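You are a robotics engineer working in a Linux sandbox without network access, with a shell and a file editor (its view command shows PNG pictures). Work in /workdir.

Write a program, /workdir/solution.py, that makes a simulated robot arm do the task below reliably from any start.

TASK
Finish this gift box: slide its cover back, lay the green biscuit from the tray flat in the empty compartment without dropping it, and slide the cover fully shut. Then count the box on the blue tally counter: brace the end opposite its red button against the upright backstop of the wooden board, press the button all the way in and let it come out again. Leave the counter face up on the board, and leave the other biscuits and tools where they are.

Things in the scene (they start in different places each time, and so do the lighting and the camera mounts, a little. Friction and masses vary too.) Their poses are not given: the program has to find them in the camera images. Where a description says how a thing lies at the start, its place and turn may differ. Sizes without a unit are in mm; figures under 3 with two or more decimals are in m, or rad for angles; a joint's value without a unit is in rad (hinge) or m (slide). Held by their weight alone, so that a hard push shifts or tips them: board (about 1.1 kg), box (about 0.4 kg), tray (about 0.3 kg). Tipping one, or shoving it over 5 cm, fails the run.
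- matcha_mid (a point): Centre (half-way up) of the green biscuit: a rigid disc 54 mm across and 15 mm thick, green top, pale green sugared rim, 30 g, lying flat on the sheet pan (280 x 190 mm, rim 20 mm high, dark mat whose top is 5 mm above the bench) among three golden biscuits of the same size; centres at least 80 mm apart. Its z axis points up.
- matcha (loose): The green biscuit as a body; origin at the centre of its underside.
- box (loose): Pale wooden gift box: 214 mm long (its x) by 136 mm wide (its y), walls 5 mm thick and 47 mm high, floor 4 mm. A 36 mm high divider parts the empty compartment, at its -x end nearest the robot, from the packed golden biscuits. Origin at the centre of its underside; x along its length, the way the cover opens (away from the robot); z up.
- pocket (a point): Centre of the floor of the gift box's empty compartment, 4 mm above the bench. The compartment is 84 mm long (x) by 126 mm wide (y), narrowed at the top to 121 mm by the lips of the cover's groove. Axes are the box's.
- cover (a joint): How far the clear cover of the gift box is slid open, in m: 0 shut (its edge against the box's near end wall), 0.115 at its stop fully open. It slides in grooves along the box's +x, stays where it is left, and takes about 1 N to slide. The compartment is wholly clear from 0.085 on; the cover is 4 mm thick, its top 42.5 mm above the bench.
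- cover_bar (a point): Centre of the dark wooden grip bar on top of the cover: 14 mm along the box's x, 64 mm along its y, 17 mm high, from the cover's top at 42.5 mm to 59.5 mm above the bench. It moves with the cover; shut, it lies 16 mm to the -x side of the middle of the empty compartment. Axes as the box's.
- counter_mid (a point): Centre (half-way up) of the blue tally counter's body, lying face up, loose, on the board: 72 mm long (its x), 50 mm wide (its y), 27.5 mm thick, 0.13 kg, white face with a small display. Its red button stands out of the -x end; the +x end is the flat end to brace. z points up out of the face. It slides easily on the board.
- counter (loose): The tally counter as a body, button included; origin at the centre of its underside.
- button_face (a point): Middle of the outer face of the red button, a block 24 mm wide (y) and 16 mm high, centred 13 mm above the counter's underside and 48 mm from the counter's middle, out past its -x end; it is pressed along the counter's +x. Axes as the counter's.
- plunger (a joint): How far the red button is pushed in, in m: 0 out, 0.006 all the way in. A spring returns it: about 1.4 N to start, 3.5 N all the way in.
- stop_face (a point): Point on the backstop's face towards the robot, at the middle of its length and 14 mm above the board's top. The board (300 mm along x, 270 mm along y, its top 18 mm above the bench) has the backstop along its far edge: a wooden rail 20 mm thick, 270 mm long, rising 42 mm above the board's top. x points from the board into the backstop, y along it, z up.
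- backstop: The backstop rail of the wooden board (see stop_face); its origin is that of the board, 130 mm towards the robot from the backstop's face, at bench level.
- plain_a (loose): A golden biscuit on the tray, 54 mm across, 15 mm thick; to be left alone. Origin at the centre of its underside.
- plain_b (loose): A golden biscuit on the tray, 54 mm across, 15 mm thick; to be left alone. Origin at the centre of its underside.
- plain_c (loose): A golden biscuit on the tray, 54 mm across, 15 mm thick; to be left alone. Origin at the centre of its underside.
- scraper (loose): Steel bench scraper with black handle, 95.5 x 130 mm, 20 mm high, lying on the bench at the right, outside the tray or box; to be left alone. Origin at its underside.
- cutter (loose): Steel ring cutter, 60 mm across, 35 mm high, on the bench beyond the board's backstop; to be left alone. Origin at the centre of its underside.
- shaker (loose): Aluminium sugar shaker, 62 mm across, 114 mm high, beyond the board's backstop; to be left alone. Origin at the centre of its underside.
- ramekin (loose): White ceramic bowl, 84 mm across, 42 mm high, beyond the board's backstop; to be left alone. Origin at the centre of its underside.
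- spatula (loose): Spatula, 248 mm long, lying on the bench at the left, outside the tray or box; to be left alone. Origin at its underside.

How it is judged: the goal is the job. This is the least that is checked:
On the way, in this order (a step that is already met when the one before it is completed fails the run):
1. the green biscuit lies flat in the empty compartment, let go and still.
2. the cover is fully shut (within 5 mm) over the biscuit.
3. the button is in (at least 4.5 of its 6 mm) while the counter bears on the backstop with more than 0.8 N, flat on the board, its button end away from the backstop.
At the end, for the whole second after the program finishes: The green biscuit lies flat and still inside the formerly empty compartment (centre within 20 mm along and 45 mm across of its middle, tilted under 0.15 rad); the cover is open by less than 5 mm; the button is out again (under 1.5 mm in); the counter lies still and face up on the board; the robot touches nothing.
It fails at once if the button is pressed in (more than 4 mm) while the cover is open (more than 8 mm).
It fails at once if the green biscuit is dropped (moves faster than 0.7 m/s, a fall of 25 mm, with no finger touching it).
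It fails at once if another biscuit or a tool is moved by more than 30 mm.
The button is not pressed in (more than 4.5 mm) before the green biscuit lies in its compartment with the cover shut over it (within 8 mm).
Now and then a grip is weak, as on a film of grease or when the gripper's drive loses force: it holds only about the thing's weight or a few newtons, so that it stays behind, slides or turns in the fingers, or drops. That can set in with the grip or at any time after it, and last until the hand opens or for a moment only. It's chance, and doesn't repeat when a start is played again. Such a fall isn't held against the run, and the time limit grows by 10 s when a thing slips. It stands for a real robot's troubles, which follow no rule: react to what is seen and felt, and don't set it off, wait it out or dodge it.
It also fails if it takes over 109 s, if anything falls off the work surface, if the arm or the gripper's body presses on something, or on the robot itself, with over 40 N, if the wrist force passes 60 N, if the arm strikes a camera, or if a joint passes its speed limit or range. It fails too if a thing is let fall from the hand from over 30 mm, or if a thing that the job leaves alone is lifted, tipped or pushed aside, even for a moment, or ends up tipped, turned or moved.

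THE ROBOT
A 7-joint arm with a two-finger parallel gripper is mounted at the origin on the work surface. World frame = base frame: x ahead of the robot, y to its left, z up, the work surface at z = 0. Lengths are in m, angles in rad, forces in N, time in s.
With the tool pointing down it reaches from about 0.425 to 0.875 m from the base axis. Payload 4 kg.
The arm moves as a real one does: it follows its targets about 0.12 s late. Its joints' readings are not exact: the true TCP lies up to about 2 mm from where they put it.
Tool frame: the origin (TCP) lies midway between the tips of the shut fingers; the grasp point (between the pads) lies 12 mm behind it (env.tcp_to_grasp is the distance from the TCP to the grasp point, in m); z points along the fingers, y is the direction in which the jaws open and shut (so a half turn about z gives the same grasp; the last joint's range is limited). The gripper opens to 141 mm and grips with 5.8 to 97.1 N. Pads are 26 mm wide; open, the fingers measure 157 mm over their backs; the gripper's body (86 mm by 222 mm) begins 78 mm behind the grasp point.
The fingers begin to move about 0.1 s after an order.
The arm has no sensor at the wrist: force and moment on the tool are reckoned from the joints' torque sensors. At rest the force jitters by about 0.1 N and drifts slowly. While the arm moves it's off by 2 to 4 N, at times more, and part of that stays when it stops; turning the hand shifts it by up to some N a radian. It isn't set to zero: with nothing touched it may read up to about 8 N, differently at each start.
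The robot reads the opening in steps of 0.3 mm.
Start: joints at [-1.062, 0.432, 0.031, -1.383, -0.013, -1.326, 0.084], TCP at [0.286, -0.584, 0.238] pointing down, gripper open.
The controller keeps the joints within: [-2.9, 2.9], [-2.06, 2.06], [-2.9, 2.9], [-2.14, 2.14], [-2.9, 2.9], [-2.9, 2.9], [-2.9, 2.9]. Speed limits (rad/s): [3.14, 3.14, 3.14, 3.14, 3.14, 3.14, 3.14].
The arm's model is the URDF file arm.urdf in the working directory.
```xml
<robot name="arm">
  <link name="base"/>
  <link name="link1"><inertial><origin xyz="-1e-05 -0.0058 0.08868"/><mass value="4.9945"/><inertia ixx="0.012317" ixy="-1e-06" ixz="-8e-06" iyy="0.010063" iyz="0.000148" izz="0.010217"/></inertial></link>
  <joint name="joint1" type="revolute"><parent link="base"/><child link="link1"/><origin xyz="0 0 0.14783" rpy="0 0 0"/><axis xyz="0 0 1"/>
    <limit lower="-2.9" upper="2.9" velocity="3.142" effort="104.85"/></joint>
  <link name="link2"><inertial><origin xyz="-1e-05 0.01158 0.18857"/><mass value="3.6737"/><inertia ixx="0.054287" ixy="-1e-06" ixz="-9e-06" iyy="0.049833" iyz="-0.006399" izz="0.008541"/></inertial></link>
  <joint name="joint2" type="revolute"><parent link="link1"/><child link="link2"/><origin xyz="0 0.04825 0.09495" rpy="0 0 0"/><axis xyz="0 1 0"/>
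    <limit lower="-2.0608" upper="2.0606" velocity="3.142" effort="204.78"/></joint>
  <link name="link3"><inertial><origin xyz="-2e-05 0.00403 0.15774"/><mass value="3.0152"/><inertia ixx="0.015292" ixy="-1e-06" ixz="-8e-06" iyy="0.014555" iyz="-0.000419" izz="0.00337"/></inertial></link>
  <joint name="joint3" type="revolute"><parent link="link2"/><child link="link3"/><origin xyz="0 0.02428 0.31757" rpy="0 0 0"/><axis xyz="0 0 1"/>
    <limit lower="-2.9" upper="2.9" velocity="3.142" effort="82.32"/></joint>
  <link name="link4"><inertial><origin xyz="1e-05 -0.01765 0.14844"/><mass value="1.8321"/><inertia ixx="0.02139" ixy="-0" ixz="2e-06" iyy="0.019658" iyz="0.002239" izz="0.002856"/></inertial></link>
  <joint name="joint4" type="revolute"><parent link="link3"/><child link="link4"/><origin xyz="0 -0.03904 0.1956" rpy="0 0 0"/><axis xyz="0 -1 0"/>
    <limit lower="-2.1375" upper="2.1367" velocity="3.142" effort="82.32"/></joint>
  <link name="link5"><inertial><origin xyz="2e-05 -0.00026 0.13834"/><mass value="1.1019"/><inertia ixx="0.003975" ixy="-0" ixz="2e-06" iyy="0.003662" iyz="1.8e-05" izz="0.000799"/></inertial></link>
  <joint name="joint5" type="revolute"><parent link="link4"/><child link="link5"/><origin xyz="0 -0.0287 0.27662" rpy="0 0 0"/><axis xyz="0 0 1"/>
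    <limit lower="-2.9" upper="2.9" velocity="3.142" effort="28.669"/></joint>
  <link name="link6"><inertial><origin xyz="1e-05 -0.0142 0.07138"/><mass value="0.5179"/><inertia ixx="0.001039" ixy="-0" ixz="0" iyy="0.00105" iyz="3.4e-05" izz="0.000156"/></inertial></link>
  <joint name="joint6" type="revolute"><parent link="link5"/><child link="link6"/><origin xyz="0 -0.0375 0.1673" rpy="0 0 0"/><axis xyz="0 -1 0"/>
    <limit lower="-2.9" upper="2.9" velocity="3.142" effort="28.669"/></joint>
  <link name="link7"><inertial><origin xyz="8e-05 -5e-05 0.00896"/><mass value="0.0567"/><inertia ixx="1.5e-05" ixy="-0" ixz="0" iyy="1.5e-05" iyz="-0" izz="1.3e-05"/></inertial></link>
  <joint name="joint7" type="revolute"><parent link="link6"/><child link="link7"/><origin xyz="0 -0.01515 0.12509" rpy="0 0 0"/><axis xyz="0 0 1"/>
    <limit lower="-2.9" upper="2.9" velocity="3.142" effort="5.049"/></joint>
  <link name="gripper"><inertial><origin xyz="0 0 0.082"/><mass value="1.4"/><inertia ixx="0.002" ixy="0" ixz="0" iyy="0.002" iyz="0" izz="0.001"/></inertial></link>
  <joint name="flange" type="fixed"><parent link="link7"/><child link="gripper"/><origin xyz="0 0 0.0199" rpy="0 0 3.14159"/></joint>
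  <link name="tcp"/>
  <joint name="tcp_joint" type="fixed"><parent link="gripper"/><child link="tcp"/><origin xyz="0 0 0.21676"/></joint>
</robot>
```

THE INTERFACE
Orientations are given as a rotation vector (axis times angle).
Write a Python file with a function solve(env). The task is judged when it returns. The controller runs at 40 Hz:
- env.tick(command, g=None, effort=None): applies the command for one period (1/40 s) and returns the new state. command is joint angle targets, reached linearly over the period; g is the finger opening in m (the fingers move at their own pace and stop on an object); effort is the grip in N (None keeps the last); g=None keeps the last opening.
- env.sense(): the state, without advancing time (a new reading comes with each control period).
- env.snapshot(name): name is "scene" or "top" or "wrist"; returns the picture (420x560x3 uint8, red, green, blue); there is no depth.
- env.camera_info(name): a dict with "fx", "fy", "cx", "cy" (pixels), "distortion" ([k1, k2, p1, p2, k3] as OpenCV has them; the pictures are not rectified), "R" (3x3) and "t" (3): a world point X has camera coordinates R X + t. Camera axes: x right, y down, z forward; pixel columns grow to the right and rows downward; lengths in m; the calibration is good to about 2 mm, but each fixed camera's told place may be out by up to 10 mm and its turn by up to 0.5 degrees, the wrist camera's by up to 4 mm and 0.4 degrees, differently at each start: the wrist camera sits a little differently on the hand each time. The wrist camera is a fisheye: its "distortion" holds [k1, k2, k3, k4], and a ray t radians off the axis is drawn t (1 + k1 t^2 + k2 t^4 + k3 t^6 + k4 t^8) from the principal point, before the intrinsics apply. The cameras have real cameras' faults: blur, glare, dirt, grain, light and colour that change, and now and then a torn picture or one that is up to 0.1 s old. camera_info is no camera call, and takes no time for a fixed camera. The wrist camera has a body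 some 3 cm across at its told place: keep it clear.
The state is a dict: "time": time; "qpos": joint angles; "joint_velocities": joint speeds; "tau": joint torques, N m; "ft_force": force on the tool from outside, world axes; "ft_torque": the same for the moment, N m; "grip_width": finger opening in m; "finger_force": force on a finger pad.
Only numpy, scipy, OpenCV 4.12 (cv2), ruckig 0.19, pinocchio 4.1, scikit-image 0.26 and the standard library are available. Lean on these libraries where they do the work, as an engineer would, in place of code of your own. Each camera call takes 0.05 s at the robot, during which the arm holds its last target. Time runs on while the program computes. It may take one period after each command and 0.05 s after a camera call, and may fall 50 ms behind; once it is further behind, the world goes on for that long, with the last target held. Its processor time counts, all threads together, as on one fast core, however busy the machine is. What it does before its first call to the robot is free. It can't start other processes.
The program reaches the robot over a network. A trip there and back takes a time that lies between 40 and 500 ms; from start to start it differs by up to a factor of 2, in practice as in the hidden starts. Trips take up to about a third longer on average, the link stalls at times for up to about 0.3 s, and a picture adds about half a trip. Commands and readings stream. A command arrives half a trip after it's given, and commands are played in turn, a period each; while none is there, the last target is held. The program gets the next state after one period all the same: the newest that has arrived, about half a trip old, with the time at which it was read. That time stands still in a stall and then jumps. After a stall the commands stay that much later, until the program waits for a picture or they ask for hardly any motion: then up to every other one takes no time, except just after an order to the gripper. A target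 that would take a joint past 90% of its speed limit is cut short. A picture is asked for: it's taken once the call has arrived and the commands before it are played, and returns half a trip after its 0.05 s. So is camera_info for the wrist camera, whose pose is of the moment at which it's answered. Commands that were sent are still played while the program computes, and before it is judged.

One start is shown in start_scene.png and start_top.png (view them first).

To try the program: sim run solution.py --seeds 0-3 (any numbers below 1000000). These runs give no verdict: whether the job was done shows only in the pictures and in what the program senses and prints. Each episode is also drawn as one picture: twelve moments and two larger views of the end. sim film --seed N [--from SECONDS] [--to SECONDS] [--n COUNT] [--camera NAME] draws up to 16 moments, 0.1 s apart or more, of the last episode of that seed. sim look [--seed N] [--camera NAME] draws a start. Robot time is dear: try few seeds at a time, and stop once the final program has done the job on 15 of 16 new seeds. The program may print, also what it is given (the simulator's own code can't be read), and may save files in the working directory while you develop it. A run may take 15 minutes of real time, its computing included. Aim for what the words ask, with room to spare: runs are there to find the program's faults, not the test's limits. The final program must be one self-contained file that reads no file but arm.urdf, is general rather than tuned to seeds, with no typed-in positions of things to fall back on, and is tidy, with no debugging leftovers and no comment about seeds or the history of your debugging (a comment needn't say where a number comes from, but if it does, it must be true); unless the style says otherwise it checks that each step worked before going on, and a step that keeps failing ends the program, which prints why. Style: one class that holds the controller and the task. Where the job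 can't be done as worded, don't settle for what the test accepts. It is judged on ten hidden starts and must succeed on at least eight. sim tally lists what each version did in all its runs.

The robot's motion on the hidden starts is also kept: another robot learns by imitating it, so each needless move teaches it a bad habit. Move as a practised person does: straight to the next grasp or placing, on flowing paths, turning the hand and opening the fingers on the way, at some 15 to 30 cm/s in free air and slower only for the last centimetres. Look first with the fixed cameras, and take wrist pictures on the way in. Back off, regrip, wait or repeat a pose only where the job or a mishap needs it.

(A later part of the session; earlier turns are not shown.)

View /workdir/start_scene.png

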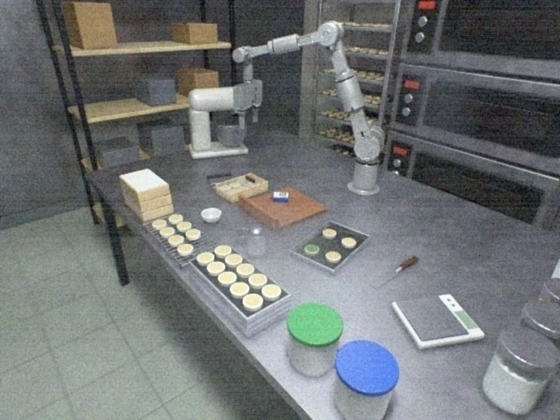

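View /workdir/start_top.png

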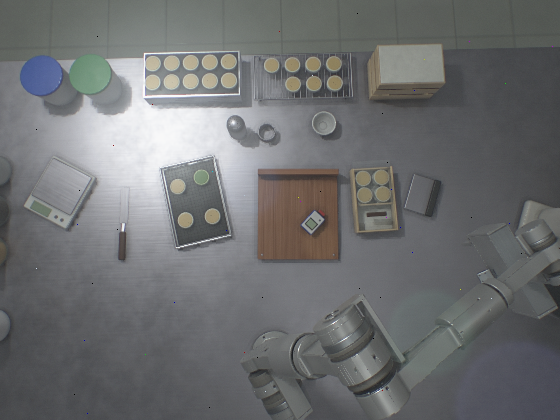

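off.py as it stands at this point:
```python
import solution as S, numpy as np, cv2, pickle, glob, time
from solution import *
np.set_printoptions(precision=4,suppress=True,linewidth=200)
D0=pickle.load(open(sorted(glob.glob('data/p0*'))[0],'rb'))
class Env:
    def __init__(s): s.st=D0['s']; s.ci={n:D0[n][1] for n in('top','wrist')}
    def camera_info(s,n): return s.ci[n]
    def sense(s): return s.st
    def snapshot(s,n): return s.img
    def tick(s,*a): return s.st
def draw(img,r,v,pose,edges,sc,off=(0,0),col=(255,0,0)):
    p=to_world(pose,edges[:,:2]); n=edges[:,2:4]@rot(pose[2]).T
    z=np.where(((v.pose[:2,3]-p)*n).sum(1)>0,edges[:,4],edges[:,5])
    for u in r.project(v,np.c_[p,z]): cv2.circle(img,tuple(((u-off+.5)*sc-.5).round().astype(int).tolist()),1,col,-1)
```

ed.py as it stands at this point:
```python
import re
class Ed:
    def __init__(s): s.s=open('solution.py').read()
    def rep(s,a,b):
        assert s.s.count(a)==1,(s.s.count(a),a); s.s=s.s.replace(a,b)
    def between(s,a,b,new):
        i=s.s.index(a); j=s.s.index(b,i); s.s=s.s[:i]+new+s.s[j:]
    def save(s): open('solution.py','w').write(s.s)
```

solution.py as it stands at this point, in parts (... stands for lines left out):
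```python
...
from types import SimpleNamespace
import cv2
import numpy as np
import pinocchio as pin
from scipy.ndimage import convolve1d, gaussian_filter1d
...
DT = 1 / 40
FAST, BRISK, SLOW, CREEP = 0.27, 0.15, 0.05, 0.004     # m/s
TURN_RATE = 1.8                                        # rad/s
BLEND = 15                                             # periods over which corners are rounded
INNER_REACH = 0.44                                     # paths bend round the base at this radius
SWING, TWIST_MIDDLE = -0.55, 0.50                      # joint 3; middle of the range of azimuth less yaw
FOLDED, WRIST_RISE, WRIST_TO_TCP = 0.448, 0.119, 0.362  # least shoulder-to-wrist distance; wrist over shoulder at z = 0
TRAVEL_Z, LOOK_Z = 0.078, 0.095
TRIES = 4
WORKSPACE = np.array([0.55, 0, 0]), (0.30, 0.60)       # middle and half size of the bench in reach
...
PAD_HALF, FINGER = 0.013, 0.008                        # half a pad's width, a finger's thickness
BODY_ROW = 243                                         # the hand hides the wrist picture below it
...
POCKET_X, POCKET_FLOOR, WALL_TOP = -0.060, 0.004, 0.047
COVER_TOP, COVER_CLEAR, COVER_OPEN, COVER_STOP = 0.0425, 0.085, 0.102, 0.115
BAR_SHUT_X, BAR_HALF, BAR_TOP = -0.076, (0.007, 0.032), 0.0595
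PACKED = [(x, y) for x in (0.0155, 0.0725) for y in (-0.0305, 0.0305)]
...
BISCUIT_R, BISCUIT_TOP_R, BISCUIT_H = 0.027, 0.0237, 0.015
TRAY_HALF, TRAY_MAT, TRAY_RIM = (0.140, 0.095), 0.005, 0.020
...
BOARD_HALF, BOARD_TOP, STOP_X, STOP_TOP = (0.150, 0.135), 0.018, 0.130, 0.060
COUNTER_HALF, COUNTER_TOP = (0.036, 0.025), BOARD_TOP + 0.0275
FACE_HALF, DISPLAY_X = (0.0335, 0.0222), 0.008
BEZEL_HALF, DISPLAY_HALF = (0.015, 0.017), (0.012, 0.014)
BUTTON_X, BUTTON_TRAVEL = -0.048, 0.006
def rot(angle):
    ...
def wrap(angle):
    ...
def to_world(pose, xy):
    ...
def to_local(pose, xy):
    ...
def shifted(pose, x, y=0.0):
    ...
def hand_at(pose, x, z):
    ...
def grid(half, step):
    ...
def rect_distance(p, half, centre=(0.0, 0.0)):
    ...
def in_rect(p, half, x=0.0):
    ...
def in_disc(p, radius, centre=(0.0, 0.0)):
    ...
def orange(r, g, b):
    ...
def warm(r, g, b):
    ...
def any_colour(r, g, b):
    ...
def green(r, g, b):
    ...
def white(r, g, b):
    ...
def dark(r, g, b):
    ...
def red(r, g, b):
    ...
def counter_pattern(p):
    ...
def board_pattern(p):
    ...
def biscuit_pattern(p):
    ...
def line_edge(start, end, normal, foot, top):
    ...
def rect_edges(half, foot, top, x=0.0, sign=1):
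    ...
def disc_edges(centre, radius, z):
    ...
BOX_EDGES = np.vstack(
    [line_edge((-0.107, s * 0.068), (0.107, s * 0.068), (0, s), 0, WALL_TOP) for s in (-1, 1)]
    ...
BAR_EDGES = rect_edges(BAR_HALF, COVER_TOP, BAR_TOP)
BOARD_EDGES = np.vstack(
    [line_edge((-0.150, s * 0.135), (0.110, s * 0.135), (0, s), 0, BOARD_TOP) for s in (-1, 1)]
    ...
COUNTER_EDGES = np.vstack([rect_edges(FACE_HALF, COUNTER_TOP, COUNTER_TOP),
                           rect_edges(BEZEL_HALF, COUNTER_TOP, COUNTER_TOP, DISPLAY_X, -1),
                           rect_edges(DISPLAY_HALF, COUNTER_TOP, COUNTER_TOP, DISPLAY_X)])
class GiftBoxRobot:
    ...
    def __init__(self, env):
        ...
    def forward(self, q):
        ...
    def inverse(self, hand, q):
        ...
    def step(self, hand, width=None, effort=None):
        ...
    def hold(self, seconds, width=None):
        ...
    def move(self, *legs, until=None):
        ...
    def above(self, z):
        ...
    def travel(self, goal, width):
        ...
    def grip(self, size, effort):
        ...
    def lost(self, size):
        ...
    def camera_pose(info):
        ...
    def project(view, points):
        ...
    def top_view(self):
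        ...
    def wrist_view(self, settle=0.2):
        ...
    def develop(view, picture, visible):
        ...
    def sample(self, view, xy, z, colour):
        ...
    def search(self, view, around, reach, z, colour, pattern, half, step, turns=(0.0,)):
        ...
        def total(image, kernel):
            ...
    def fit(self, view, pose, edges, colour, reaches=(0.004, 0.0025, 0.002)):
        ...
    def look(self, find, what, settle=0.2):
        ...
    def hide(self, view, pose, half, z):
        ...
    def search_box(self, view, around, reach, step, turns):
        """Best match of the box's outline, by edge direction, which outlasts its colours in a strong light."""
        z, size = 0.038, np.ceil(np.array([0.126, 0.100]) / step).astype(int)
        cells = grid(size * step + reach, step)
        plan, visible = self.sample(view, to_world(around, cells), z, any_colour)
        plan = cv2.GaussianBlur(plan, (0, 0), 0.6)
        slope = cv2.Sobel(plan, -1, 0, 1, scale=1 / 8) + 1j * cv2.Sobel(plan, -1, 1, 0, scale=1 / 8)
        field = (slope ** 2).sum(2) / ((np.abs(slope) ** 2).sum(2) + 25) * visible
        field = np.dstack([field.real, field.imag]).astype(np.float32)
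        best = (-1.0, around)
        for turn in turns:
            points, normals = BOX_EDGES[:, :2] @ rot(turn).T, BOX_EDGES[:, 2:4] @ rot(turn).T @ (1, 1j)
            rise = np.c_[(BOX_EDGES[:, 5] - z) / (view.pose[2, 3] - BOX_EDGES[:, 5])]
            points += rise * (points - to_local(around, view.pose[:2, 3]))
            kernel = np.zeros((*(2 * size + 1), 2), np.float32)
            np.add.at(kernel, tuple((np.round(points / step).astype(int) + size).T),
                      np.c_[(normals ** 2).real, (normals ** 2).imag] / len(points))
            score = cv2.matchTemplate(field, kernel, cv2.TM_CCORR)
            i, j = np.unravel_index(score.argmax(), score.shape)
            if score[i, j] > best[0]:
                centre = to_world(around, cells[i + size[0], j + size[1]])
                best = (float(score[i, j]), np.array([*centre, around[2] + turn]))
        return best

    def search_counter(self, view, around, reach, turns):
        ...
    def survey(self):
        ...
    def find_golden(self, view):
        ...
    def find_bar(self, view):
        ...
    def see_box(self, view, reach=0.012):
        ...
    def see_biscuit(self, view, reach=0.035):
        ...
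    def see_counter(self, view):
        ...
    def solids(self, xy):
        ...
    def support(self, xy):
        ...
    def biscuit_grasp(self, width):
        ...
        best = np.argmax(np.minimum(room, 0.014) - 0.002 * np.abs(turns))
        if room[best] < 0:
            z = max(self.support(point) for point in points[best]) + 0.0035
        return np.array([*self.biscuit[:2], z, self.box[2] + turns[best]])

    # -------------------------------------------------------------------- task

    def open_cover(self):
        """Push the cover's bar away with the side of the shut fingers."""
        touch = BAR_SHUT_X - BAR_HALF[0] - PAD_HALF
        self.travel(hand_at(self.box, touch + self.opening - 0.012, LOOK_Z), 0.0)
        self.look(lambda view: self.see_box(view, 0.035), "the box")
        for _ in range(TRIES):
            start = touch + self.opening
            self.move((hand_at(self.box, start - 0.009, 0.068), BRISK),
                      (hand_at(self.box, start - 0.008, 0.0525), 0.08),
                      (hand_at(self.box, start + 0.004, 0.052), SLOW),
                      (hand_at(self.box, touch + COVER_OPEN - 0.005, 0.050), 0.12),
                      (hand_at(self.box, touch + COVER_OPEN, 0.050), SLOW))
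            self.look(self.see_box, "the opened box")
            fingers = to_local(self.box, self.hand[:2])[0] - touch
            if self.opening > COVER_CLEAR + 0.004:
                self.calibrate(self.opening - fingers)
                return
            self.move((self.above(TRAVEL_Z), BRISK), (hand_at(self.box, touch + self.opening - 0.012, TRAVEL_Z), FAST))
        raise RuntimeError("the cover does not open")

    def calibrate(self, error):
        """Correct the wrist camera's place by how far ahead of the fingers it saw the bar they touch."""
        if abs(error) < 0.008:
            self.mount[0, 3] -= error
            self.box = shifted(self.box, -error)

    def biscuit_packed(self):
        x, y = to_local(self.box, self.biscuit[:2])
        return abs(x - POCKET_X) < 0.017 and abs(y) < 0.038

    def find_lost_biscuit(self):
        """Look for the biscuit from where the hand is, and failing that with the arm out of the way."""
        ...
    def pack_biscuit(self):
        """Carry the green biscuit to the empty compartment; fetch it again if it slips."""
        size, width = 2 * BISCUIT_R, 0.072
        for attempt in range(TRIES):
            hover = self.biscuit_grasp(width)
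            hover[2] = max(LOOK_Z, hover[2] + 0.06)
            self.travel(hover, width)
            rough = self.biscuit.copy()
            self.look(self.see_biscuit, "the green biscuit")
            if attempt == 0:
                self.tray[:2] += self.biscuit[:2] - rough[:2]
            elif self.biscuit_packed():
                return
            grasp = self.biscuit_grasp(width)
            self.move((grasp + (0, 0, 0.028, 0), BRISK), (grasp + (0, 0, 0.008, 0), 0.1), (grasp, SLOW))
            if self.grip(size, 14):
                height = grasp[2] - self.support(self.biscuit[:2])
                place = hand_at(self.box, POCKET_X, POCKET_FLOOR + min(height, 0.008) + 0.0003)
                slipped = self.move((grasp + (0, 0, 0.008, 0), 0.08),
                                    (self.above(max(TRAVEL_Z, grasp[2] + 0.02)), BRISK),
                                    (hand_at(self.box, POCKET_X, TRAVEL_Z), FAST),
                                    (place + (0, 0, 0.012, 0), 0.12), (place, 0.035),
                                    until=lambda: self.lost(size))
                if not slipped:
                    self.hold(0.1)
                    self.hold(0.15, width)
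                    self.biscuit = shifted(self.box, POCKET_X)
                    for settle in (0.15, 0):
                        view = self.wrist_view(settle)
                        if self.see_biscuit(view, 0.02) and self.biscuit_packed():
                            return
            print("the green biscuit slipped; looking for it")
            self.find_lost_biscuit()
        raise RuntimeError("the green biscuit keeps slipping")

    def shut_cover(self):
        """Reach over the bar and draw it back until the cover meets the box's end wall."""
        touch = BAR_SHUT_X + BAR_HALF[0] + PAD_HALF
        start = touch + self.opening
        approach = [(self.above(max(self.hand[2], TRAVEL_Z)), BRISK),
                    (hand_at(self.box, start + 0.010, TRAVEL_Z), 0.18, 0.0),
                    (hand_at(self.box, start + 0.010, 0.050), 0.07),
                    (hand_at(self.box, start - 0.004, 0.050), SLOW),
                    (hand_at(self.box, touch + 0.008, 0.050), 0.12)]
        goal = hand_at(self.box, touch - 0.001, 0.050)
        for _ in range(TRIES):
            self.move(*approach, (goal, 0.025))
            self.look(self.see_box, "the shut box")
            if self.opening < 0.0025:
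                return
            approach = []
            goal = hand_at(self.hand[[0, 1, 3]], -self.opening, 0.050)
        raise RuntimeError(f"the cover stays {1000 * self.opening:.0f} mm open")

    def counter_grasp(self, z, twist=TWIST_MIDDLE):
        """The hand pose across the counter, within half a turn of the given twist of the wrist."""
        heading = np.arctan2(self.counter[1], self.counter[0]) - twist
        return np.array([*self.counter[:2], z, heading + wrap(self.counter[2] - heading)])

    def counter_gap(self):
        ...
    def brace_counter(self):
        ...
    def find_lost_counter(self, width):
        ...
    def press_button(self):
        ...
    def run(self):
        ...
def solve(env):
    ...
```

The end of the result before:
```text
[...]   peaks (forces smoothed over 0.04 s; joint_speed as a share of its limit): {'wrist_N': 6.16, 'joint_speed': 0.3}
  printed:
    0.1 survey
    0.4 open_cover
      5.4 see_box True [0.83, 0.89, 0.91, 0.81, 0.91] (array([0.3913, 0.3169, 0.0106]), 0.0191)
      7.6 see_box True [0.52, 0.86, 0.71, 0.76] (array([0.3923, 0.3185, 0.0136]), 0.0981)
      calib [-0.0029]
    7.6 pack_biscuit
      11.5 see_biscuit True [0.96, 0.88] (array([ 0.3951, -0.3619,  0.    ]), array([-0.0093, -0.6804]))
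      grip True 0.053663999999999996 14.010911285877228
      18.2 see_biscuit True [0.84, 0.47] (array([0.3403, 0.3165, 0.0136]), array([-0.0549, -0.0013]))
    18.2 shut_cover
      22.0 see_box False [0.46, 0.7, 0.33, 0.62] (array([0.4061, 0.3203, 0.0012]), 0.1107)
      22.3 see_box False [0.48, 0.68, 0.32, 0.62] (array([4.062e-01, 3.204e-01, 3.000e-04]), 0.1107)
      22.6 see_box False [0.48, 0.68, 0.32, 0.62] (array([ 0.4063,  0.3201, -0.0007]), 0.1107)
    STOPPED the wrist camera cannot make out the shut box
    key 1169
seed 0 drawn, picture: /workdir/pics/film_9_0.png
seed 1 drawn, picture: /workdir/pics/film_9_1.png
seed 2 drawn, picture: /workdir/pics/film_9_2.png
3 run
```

```bash
cd /workdir; cat > show.py <<'E'
from off import *
import sys
rows=[]
for k in sys.argv[1:]:
    D=pickle.load(open(f'data/r_{k}.pkl','rb')); ims=[];last=None
    for s in D['shots']:
        if s['name']!='wrist' or (last is not None and np.allclose(last,s['hand'])): continue
        last=s['hand']; ims.append(cv2.resize(s['img'][90:270,190:370],None,fx=2.3,fy=2.3,interpolation=cv2.INTER_CUBIC))
    while len(ims)%5: ims.append(ims[0]*0)
    rows+=[np.hstack(ims[i:i+5]) for i in range(0,len(ims),5)]
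cv2.imwrite('m.png',np.vstack(rows)[...,::-1])
E
python show.py 0976 6800 1169
```

View /workdir/m.png

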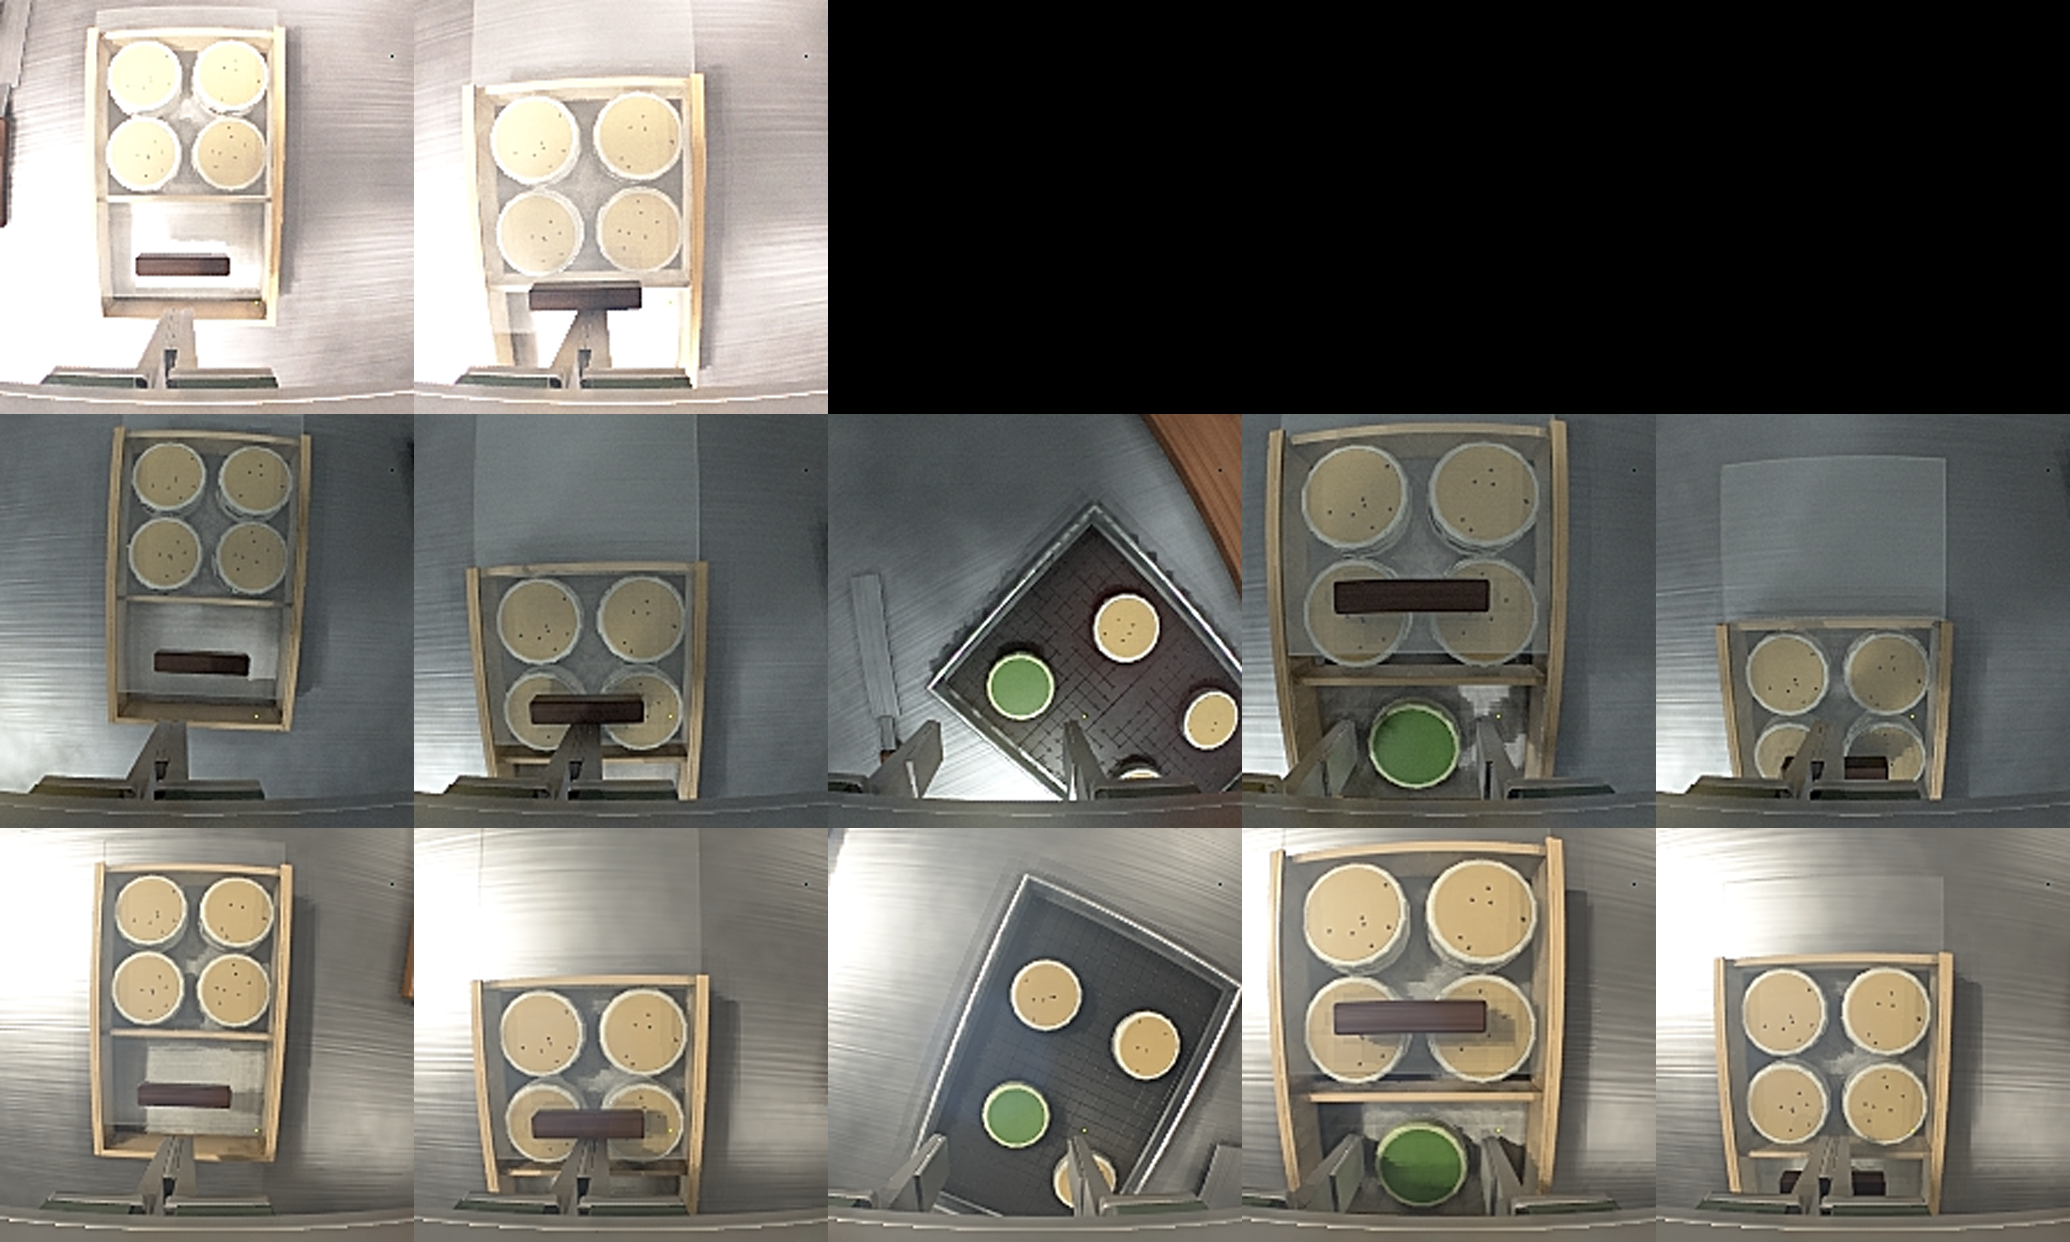

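```bash
cd /workdir; cat > fl.py <<'E'
from off import *
import sys
k,ph,t0,t1,n=sys.argv[1],sys.argv[2],float(sys.argv[3]),float(sys.argv[4]),int(sys.argv[5])
r=GiftBoxRobot(Env()); D=pickle.load(open(f'data/r_{k}.pkl','rb'))
L=[l for l in D['L'] if t0<=l[2]['time']<=t1]
for i in range(0,len(L)-n,n):
    p,h,s,q=L[i]; F=np.mean([l[2]['ft_force'] for l in L[i:i+n]],0)
    print('%.2f'%s['time'],(h[:3]*1000).round(1),(r.forward(s['qpos'])[:3,3]*1000).round(1),F.round(2),round(s['finger_force'],2),round(s['grip_width'],4))
E
python fl.py 6800 x 3 5.2 3; echo; python fl.py 6800 x 17.3 20 3; echo;  python fl.py 0976 x 6.3 8.5 3; sim film --seed 1 --from 17.5 --to 19.7 --n 12 --camera wrist; sim tally
```

```text
3.00 [ 312.3 -308.8   92.8] [ 311.9 -306.7   95.7] [ 1.36  0.43 -0.51] 0.0 0.0005
3.07 [ 314.  -310.5   87.7] [ 311.7 -307.2   95.5] [ 1.26  1.02 -0.44] 0.0 0.0005
3.15 [ 316.7 -313.1   80. ] [ 311.5 -307.8   95. ] [ 1.67  0.97 -0.06] 0.0 0.0005
3.23 [ 319.2 -315.6   71.8] [ 312.1 -308.6   93.2] [ 1.45  0.65 -0.12] 0.0 0.0005
3.30 [ 320.8 -316.9   64.6] [ 313.9 -310.    88.9] [ 0.69  0.51 -0.13] 0.0 0.0005
3.38 [ 321.8 -317.4   58.7] [ 316.2 -312.3   82.1] [1.5  0.23 0.05] 0.0 0.0005
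3.43 [ 323.2 -317.5   54.7] [ 318.1 -314.1   76.1] [ 2.51  0.93 -1.24] 0.0 0.0005
3.52 [ 325.8 -317.6   52.8] [ 321.  -317.    66.9] [ 3.15  0.91 -0.81] 0.0 0.0005
3.60 [ 329.3 -317.7   52.2] [ 322.  -318.    60.8] [ 2.04 -0.36 -1.74] 0.0 0.0005
3.67 [ 334.  -317.9   52. ] [ 322.6 -318.3   56.7] [ 1.16  0.63 -1.66] 0.0 0.0005
3.74 [ 340.5 -318.2   51.8] [ 323.5 -318.8   53.8] [ 1.11  1.56 -2.5 ] 0.0 0.0005
3.81 [ 348.5 -318.5   51.6] [ 325.  -319.4   52.8] [ 0.02  0.41 -1.28] 0.0 0.0005
3.90 [ 357.1 -318.9   51.4] [ 331.1 -319.1   52.2] [0.33 0.29 0.45] 0.0 0.0005
3.97 [ 365.8 -319.2   51.2] [ 336.4 -319.2   52.1] [-1.61  0.17 -0.71] 0.67 0.0005
4.04 [ 374.4 -319.6   50.9] [ 344.1 -319.4   51.9] [-0.33  0.99 -0.97] 0.68 0.0005
4.12 [ 383.1 -319.9   50.7] [ 352.8 -319.5   51.7] [-0.43  0.1   0.35] 0.68 0.0005
4.19 [ 391.8 -320.3   50.5] [ 361.7 -319.6   51.4] [-0.52 -0.15 -0.16] 0.68 0.0005
4.28 [ 400.1 -320.6   50.2] [ 371.4 -319.8   51.1] [-1.01  0.63  0.09] 0.68 0.0005
4.35 [ 406.9 -320.9   50.1] [ 380.2 -319.9   50.8] [-0.98  0.5  -0.66] 0.68 0.0005
4.42 [ 411.3 -321.1   50. ] [ 388.8 -320.1   50.6] [-0.17 -0.45 -0.02] 0.67 0.0005
4.47 [ 413.4 -321.2   50. ] [ 394.5 -320.3   50.4] [-0.35  0.57 -1.  ] 0.66 0.0005
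4.57 [ 414.1 -321.2   50. ] [ 403.7 -320.6   50.1] [0.23 0.18 0.01] 0.62 0.0005
4.65 [ 414.2 -321.2   50. ] [ 409.8 -320.7   50.1] [ 0.08 -0.   -0.53] 0.57 0.0005
4.72 [ 414.2 -321.2   50. ] [ 413.1 -320.8   50.1] [ 0.39  0.55 -0.66] 0.52 0.0005
4.78 [ 414.2 -321.2   50. ] [ 414.  -320.8   50.1] [0.53 0.95 0.23] 0.5 0.0005
5.12 [ 414.2 -321.2   50. ] [ 414.1 -320.9   50. ] [ 0.59  0.67 -0.09] 0.38 0.0005

17.31 [ 464.1 -320.4   69.7] [ 442.3 -320.1   80.1] [ 1.81  0.36 -1.98] 0.0 0.0036
17.38 [ 464.2 -320.4   64.8] [ 454.7 -321.    79.1] [ 2.05 -1.31 -0.78] 0.0 0.0008
17.46 [ 464.2 -320.4   59.9] [ 462.7 -319.2   76.5] [ 2.78  0.32 -0.47] 0.0 0.0005
17.52 [ 464.  -320.4   55.3] [ 465.9 -317.2   72.6] [ 1.97  0.48 -0.68] 0.0 0.0005
17.60 [ 462.8 -320.4   51.9] [ 465.1 -317.5   67.9] [ 1.42  0.62 -0.77] 0.0 0.0005
17.68 [ 460.5 -320.3   50.4] [ 465.9 -318.9   63. ] [ 1.72  1.13 -0.99] 0.0 0.0005
17.76 [ 457.2 -320.2   50. ] [ 466.9 -320.8   58.2] [2.   1.09 0.37] 0.0 0.0005
17.82 [ 453.3 -320.1   50. ] [ 465.3 -320.6   54.5] [ 2.71  0.79 -0.75] 0.0 0.0005
17.90 [ 448.1 -319.9   50. ] [ 462.7 -320.3   51.8] [ 1.63  0.16 -0.69] 0.0 0.0005
17.97 [ 441.1 -319.7   50. ] [ 459.6 -320.2   49.8] [ 1.88  0.13 -1.44] 0.0 0.0005
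18.04 [ 432.7 -319.4   50. ] [ 455.3 -319.6   47.9] [ 3.48 -0.45 -1.35] 0.0 0.0005
18.12 [ 423.9 -319.1   50. ] [ 451.1 -319.2   47.8] [ 4.   -1.36 -1.59] 0.59 0.0005
18.21 [ 415.2 -318.8   50. ] [ 444.6 -317.8   48.3] [ 4.46 -0.19 -2.12] 0.56 0.0005
18.28 [ 406.4 -318.5   50. ] [ 436.3 -318.    48.8] [ 2.84 -0.47 -1.72] 0.5 0.0005
18.36 [ 397.7 -318.2   50. ] [ 427.5 -318.1   49.2] [ 3.23  0.09 -1.79] 0.47 0.0005
18.43 [ 388.9 -318.    50. ] [ 419.6 -318.1   49.5] [ 2.96 -0.4  -2.42] 0.46 0.0005
18.49 [ 380.2 -317.7   50. ] [ 411.7 -318.    49.7] [ 3.15  0.03 -2.08] 0.46 0.0005
18.58 [ 371.9 -317.4   50. ] [ 400.9 -317.9   49.9] [ 3.86  0.04 -2.16] 0.46 0.0005
18.65 [ 365.4 -317.2   50. ] [ 393.  -317.8   50. ] [ 3.71 -0.29 -2.36] 0.46 0.0005
18.73 [ 361.3 -317.1   50. ] [ 383.2 -317.7   50.1] [ 2.74 -0.16 -2.68] 0.45 0.0005
18.81 [ 359. -317.   50.] [ 374.7 -317.6   50.1] [ 2.66 -0.57 -1.37] 0.42 0.0005
18.86 [ 357.2 -316.9   50. ] [ 369.7 -317.5   50.2] [ 2.64 -0.51 -1.28] 0.4 0.0005
18.96 [ 355.6 -316.9   50. ] [ 362.6 -317.5   50.2] [ 3.31 -0.9  -1.51] 0.42 0.0005
19.03 [ 354.3 -316.8   50. ] [ 359.6 -317.7   50.2] [ 2.95 -1.08 -2.35] 0.46 0.0005
19.11 [ 353.8 -316.8   50. ] [ 357.7 -317.6   50.2] [ 2.95 -0.9  -1.69] 0.49 0.0005
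19.18 [ 353.6 -316.8   50. ] [ 356.5 -317.3   50.2] [ 3.27 -0.76 -0.96] 0.49 0.0005
19.25 [ 353.6 -316.8   50. ] [ 355.4 -316.9   50.2] [ 4.16 -0.43 -1.5 ] 0.52 0.0005
19.33 [ 353.6 -316.8   50. ] [ 354.3 -316.8   50.2] [ 4.7 -0.2 -1.6] 0.5 0.0005

6.30 [343.3 453.6  86.8] [344.  453.4  95. ] [-2.27  2.2  -5.67] 0.0 0.0005
6.40 [342.6 453.8  78.3] [344.  453.4  95. ] [-2.25  2.13 -5.4 ] 0.0 0.0005
6.46 [342.1 453.9  69.7] [344.  453.4  94.9] [-2.41  1.99 -4.76] 0.0 0.0005
6.54 [342.1 454.   62.5] [343.6 453.6  93.8] [-2.85  1.33 -3.93] 0.0 0.0005
6.62 [342.8 453.9  57.2] [343.8 454.7  90.2] [-2.94  2.12 -3.46] 0.0 0.0005
6.68 [344.6 453.7  53.8] [344.5 455.4  84.8] [-2.27  2.47 -4.22] 0.0 0.0005
6.78 [347.5 453.4  52.5] [343.7 454.9  74.3] [-3.    2.14 -4.96] 0.0 0.0005
6.85 [351.3 452.9  52.1] [343.  454.4  66.3] [-2.28  2.56 -4.71] 0.0 0.0005
6.91 [356.5 452.3  52. ] [342.6 454.3  61.2] [-3.57  1.88 -4.1 ] 0.0 0.0005
7.00 [363.7 451.4  51.8] [343.4 453.9  55.7] [-3.48  1.47 -5.57] 0.0 0.0005
7.08 [372.1 450.4  51.5] [345.5 453.   53. ] [-3.48  2.94 -4.36] 0.0 0.0005
7.15 [380.9 449.4  51.3] [348.  450.9  51.3] [-3.41  2.11 -5.14] 0.0 0.0005
7.22 [389.6 448.4  51.1] [352.4 450.3  50.9] [-4.26  1.1  -5.6 ] 0.62 0.0005
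7.30 [398.4 447.3  50.8] [359.1 450.5  51. ] [-4.78  0.76 -5.94] 0.59 0.0005
7.37 [407.2 446.3  50.6] [366.5 450.1  51. ] [-4.    1.74 -5.96] 0.53 0.0005
7.45 [416.  445.2  50.4] [376.5 449.3  51. ] [-3.22  1.86 -5.71] 0.44 0.0005
7.52 [424.  444.3  50.2] [384.6 448.5  50.9] [-4.02  2.43 -5.57] 0.5 0.0005
7.60 [430.1 443.6  50.1] [394.6 447.6  50.9] [-3.56  1.95 -4.66] 0.54 0.0005
7.66 [433.7 443.1  50. ] [401.5 446.9  50.9] [-3.94  2.37 -3.84] 0.6 0.0005
7.75 [435.2 443.   50. ] [412.3 445.8  50.7] [-3.8   2.48 -3.96] 0.67 0.0005
7.83 [435.6 442.9  50. ] [420.6 444.9  50.5] [-3.78  2.29 -3.59] 0.64 0.0005
7.90 [435.6 442.9  50. ] [427.5 444.   50.3] [-3.89  2.41 -4.64] 0.59 0.0005
7.97 [435.6 442.9  50. ] [432.  443.1  50.1] [-4.09  2.27 -3.9 ] 0.55 0.0005
picture: /workdir/pics/part_0_1.png
version 1, probe0.py: 2 runs, on seeds 0-1; peak wrist force 0 N, highest fall 0 mm, largest shift of a thing to be left alone 0 mm
version 2, probe1.py: 4 runs, on seeds 0-3; peak wrist force 5 N, highest fall 0 mm, largest shift of a thing to be left alone 0 mm
version 3, dev.py: 3 runs, on seeds 0-2; peak wrist force 6 N, highest fall 0 mm, largest shift of a thing to be left alone 0 mm
The program as it stands hasn't run.
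```

```bash
cd /workdir; python - <<'E'
from ed import Ed
e=Ed()
e.between("    def open_cover(","    def biscuit_packed",'''    def slide_cover(self, goal, arrived):
        """Slide the cover to an opening by its bar, from above the bar.

        The box holds the bench no harder than it holds the cover, so the hand bears down all
        the way: it sinks past the lightly gripped bar, and the pads' friction limits the load.
        """
        for _ in range(TRIES):
            grasp = hand_at(self.box, BAR_SHUT_X + self.opening, BAR_TOP - 0.0065)
            self.move((grasp + (0, 0, 0.014, 0), BRISK), (grasp, SLOW))
            if self.grip(2 * BAR_HALF[1], 6):
                start, end = BAR_SHUT_X + self.opening, BAR_SHUT_X + goal
                ease = np.clip((end - start) / 2, -0.006, 0.006)
                self.move((grasp - (0, 0, 0.0025, 0), 0.012),
                          (hand_at(self.box, end - ease, grasp[2] - 0.0065), 0.1),
                          (hand_at(self.box, end, grasp[2] - 0.007), 0.03))
                self.look(self.see_box, "the box")
                held = not self.lost(2 * BAR_HALF[1])
                self.hold(0.15, BAR_WIDTH)
                if arrived():
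                    return held
            print("the cover did not follow; gripping it again")
            self.hold(0.2, BAR_WIDTH)
            self.move((self.above(TRAVEL_Z), BRISK))
            self.look(self.see_box, "the box")
            self.move((hand_at(self.box, BAR_SHUT_X + self.opening, TRAVEL_Z), BRISK))
        raise RuntimeError(f"the cover sticks at {1000 * self.opening:.0f} mm open")

    def open_cover(self):
        self.travel(hand_at(self.box, BAR_SHUT_X + self.opening, LOOK_Z), BAR_WIDTH)
        self.look(lambda view: self.see_box(view, 0.035), "the box")
        if self.slide_cover(COVER_OPEN, lambda: self.opening > COVER_CLEAR + 0.005):
            self.calibrate(to_local(self.hand[[0, 1, 3]], to_world(self.box, (BAR_SHUT_X + self.opening, 0)))[1])

    def calibrate(self, error):
        """Correct the wrist camera's place by how far to one side it saw the bar that the fingers centre."""
        if abs(error) < 0.008:
            self.mount[1, 3] += error
            self.box = shifted(self.box, 0, -error)

''')
e.between("    def shut_cover(","    def counter_grasp",'''    def shut_cover(self):
        over = hand_at(self.box, BAR_SHUT_X + self.opening, TRAVEL_Z)
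        self.slide_cover(-0.001, lambda: self.opening < 0.002,
                         [(self.above(max(self.hand[2], TRAVEL_Z)), BRISK), (over, 0.18, BAR_WIDTH)])

''')
e.rep("def slide_cover(self, goal, arrived):","def slide_cover(self, goal, arrived, approach=()):")
e.rep("self.move((grasp + (0, 0, 0.014, 0), BRISK), (grasp, SLOW))","self.move(*approach, (grasp + (0, 0, 0.014, 0), 0.1), (grasp, SLOW))")
e.rep("            self.move((hand_at(self.box, BAR_SHUT_X + self.opening, TRAVEL_Z), BRISK))\n","            approach = [(hand_at(self.box, BAR_SHUT_X + self.opening, TRAVEL_Z), BRISK)]\n")
e.rep("PACKED = ","BAR_WIDTH = 0.082                                      # finger opening round the bar's ends\nPACKED = ")
e.rep("""            kernel = np.zeros((*(2 * size + 1), 2), np.float32)
""","""            kernel = np.zeros((*(2 * size + 1), 2), np.float32)
""")
e.rep("""            score = cv2.matchTemplate(field, kernel, cv2.TM_CCORR)
""","""            in_sight = cv2.matchTemplate(visible.astype(np.float32), np.linalg.norm(kernel, axis=2), cv2.TM_CCORR)
            score = cv2.matchTemplate(field, kernel, cv2.TM_CCORR) / np.maximum(in_sight, 0.5 if view.fisheye else 1)
""")
e.rep("""                        if self.see_biscuit(view, 0.02) and self.biscuit_packed():""","""                        if self.see_box(view) and self.see_biscuit(view, 0.02) and self.biscuit_packed():""")
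e.save()
E
cat solution.py wrap.py > dev.py; sim run dev.py --seeds 0-1
```

```text
seed 0: ran (44.78 s, 0.82 s of it while the program computed)
  peaks (forces smoothed over 0.04 s; joint_speed as a share of its limit): {'wrist_N': 11.49, 'joint_speed': 0.59}
  printed:
    0.1 survey
    0.5 open_cover
      6.0 see_box True [0.78, 0.72, 0.74, 0.79, 0.69] (array([ 0.4299,  0.444 , -0.1177]), 0.014)
      grip True 0.063984 6.001337841153145
      9.8 see_box True [0.55, 0.69, 0.67, 0.57] (array([ 0.4297,  0.4449, -0.1148]), 0.1038)
      calib [0.0009]
    10.0 pack_biscuit
      14.4 see_biscuit True [0.95, 0.71] (array([ 0.5608, -0.4084,  0.    ]), array([ 0.228 , -0.8317]))
      grip True 0.053663999999999996 15.365490317344666
      21.9 see_box True [0.76, 0.91, 0.89, 1.0] (array([ 0.4291,  0.4424, -0.1125]), 0.1042)
      21.9 see_biscuit True [0.86, 0.65] (array([ 0.3726,  0.4481, -0.1148]), array([-0.0568, -0.0007]))
    21.9 shut_cover
      grip True 0.06372599999999999 6.003321334719658
      26.7 see_box True [0.83, 0.82, 0.67, 0.5] (array([ 0.4289,  0.4396, -0.1198]), 0.0015)
    26.8 brace_counter
      30.1 see_counter True [0.77, 1.0, 0.82, 0.94] (array([ 0.6082,  0.0218, -3.1268]), array([ 0.5782, -0.0546, -0.1158]), 0.0731, array([-0.0051, -0.0023]))
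      grip True 0.049794 21.132258474826813
      35.2 see_counter True [0.51, 0.93, 0.27, 0.87] (array([ 0.672 , -0.0173, -0.115 ]), array([ 0.5737, -0.0545, -0.1098]), 0.0004, array([-0.0022, -0.0021]))
    35.2 press_button
      43.3 see_counter True [0.82, 1.0, 0.68, 0.66] (array([ 0.6777, -0.0217, -0.1286]), array([ 0.5777, -0.0575, -0.132 ]), -0.0004, array([ 0.0868, -0.0038]))
    DONE
    key 0976
seed 1: ran (44.06 s, 0.78 s of it while the program computed)
  peaks (forces smoothed over 0.04 s; joint_speed as a share of its limit): {'wrist_N': 11.79, 'joint_speed': 0.55}
  printed:
    0.1 survey
    0.3 open_cover
      2.9 see_box True [0.94, 0.84, 0.9, 0.85, 0.8] (array([ 0.4082, -0.3205, -0.0429]), 0.0177)
      grip True 0.063984 5.999418944120407
      6.3 see_box True [0.67, 0.84, 0.69, 0.57] (array([ 0.409 , -0.3171, -0.0433]), 0.098)
      calib [0.0034]
    6.5 pack_biscuit
      10.5 see_biscuit True [0.96, 1.0] (array([0.4473, 0.4199, 0.    ]), array([0.0064, 0.7414]))
      grip True 0.053663999999999996 14.04680997133255
      17.3 see_box True [0.81, 0.86, 0.91, 1.0] (array([ 0.4086, -0.3224, -0.0501]), 0.0982)
      17.3 see_biscuit True [0.91, 1.0] (array([ 0.3484, -0.3184, -0.0433]), array([-0.0604,  0.001 ]))
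    17.3 shut_cover
      grip True 0.063984 6.078466773033142
      21.6 see_box True [0.86, 0.82, 0.7, 0.52] (array([ 0.4085, -0.3238, -0.0481]), 0.0036)
    the cover did not follow; gripping it again
      23.0 see_box True [0.87, 0.86, 0.72, 0.69] (array([ 0.409 , -0.3226, -0.0448]), 0.0045)
      grip True 0.063984 5.999129265546799
      25.4 see_box True [0.87, 0.85, 0.69, 0.52] (array([ 0.4084, -0.3234, -0.0515]), 0.0021)
    the cover did not follow; gripping it again
      26.8 see_box True [0.87, 0.87, 0.74, 0.81] (array([ 0.4091, -0.3224, -0.0492]), 0.0022)
      grip True 0.063984 6.017346605658531
      29.2 see_box True [0.86, 0.84, 0.69, 0.52] (array([ 0.4089, -0.3232, -0.0549]), 0.0008)
    29.4 brace_counter
      32.5 see_counter True [0.87, 1.0, 0.77, 0.83] (array([ 0.6344,  0.1309, -0.8343]), array([0.5806, 0.0955, 0.0704]), 0.0379, array([0.0133, 0.002 ]))
      grip True 0.049794 19.9945467710495
      36.3 see_counter True [0.71, 1.0, 0.26, 0.9] (array([0.6707, 0.1317, 0.0702]), array([0.5738, 0.0935, 0.0738]), -0.0055, array([ 0.0015, -0.0018]))
    36.3 press_button
      42.6 see_counter True [0.86, 1.0, 0.67, 0.95] (array([0.6736, 0.1298, 0.0674]), array([0.5814, 0.0914, 0.0666]), -0.0005, array([ 0.0892, -0.002 ]))
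    DONE
    key 6800
seed 0 drawn, picture: /workdir/pics/film_11_0.png
seed 1 drawn, picture: /workdir/pics/film_11_1.png
2 run
```

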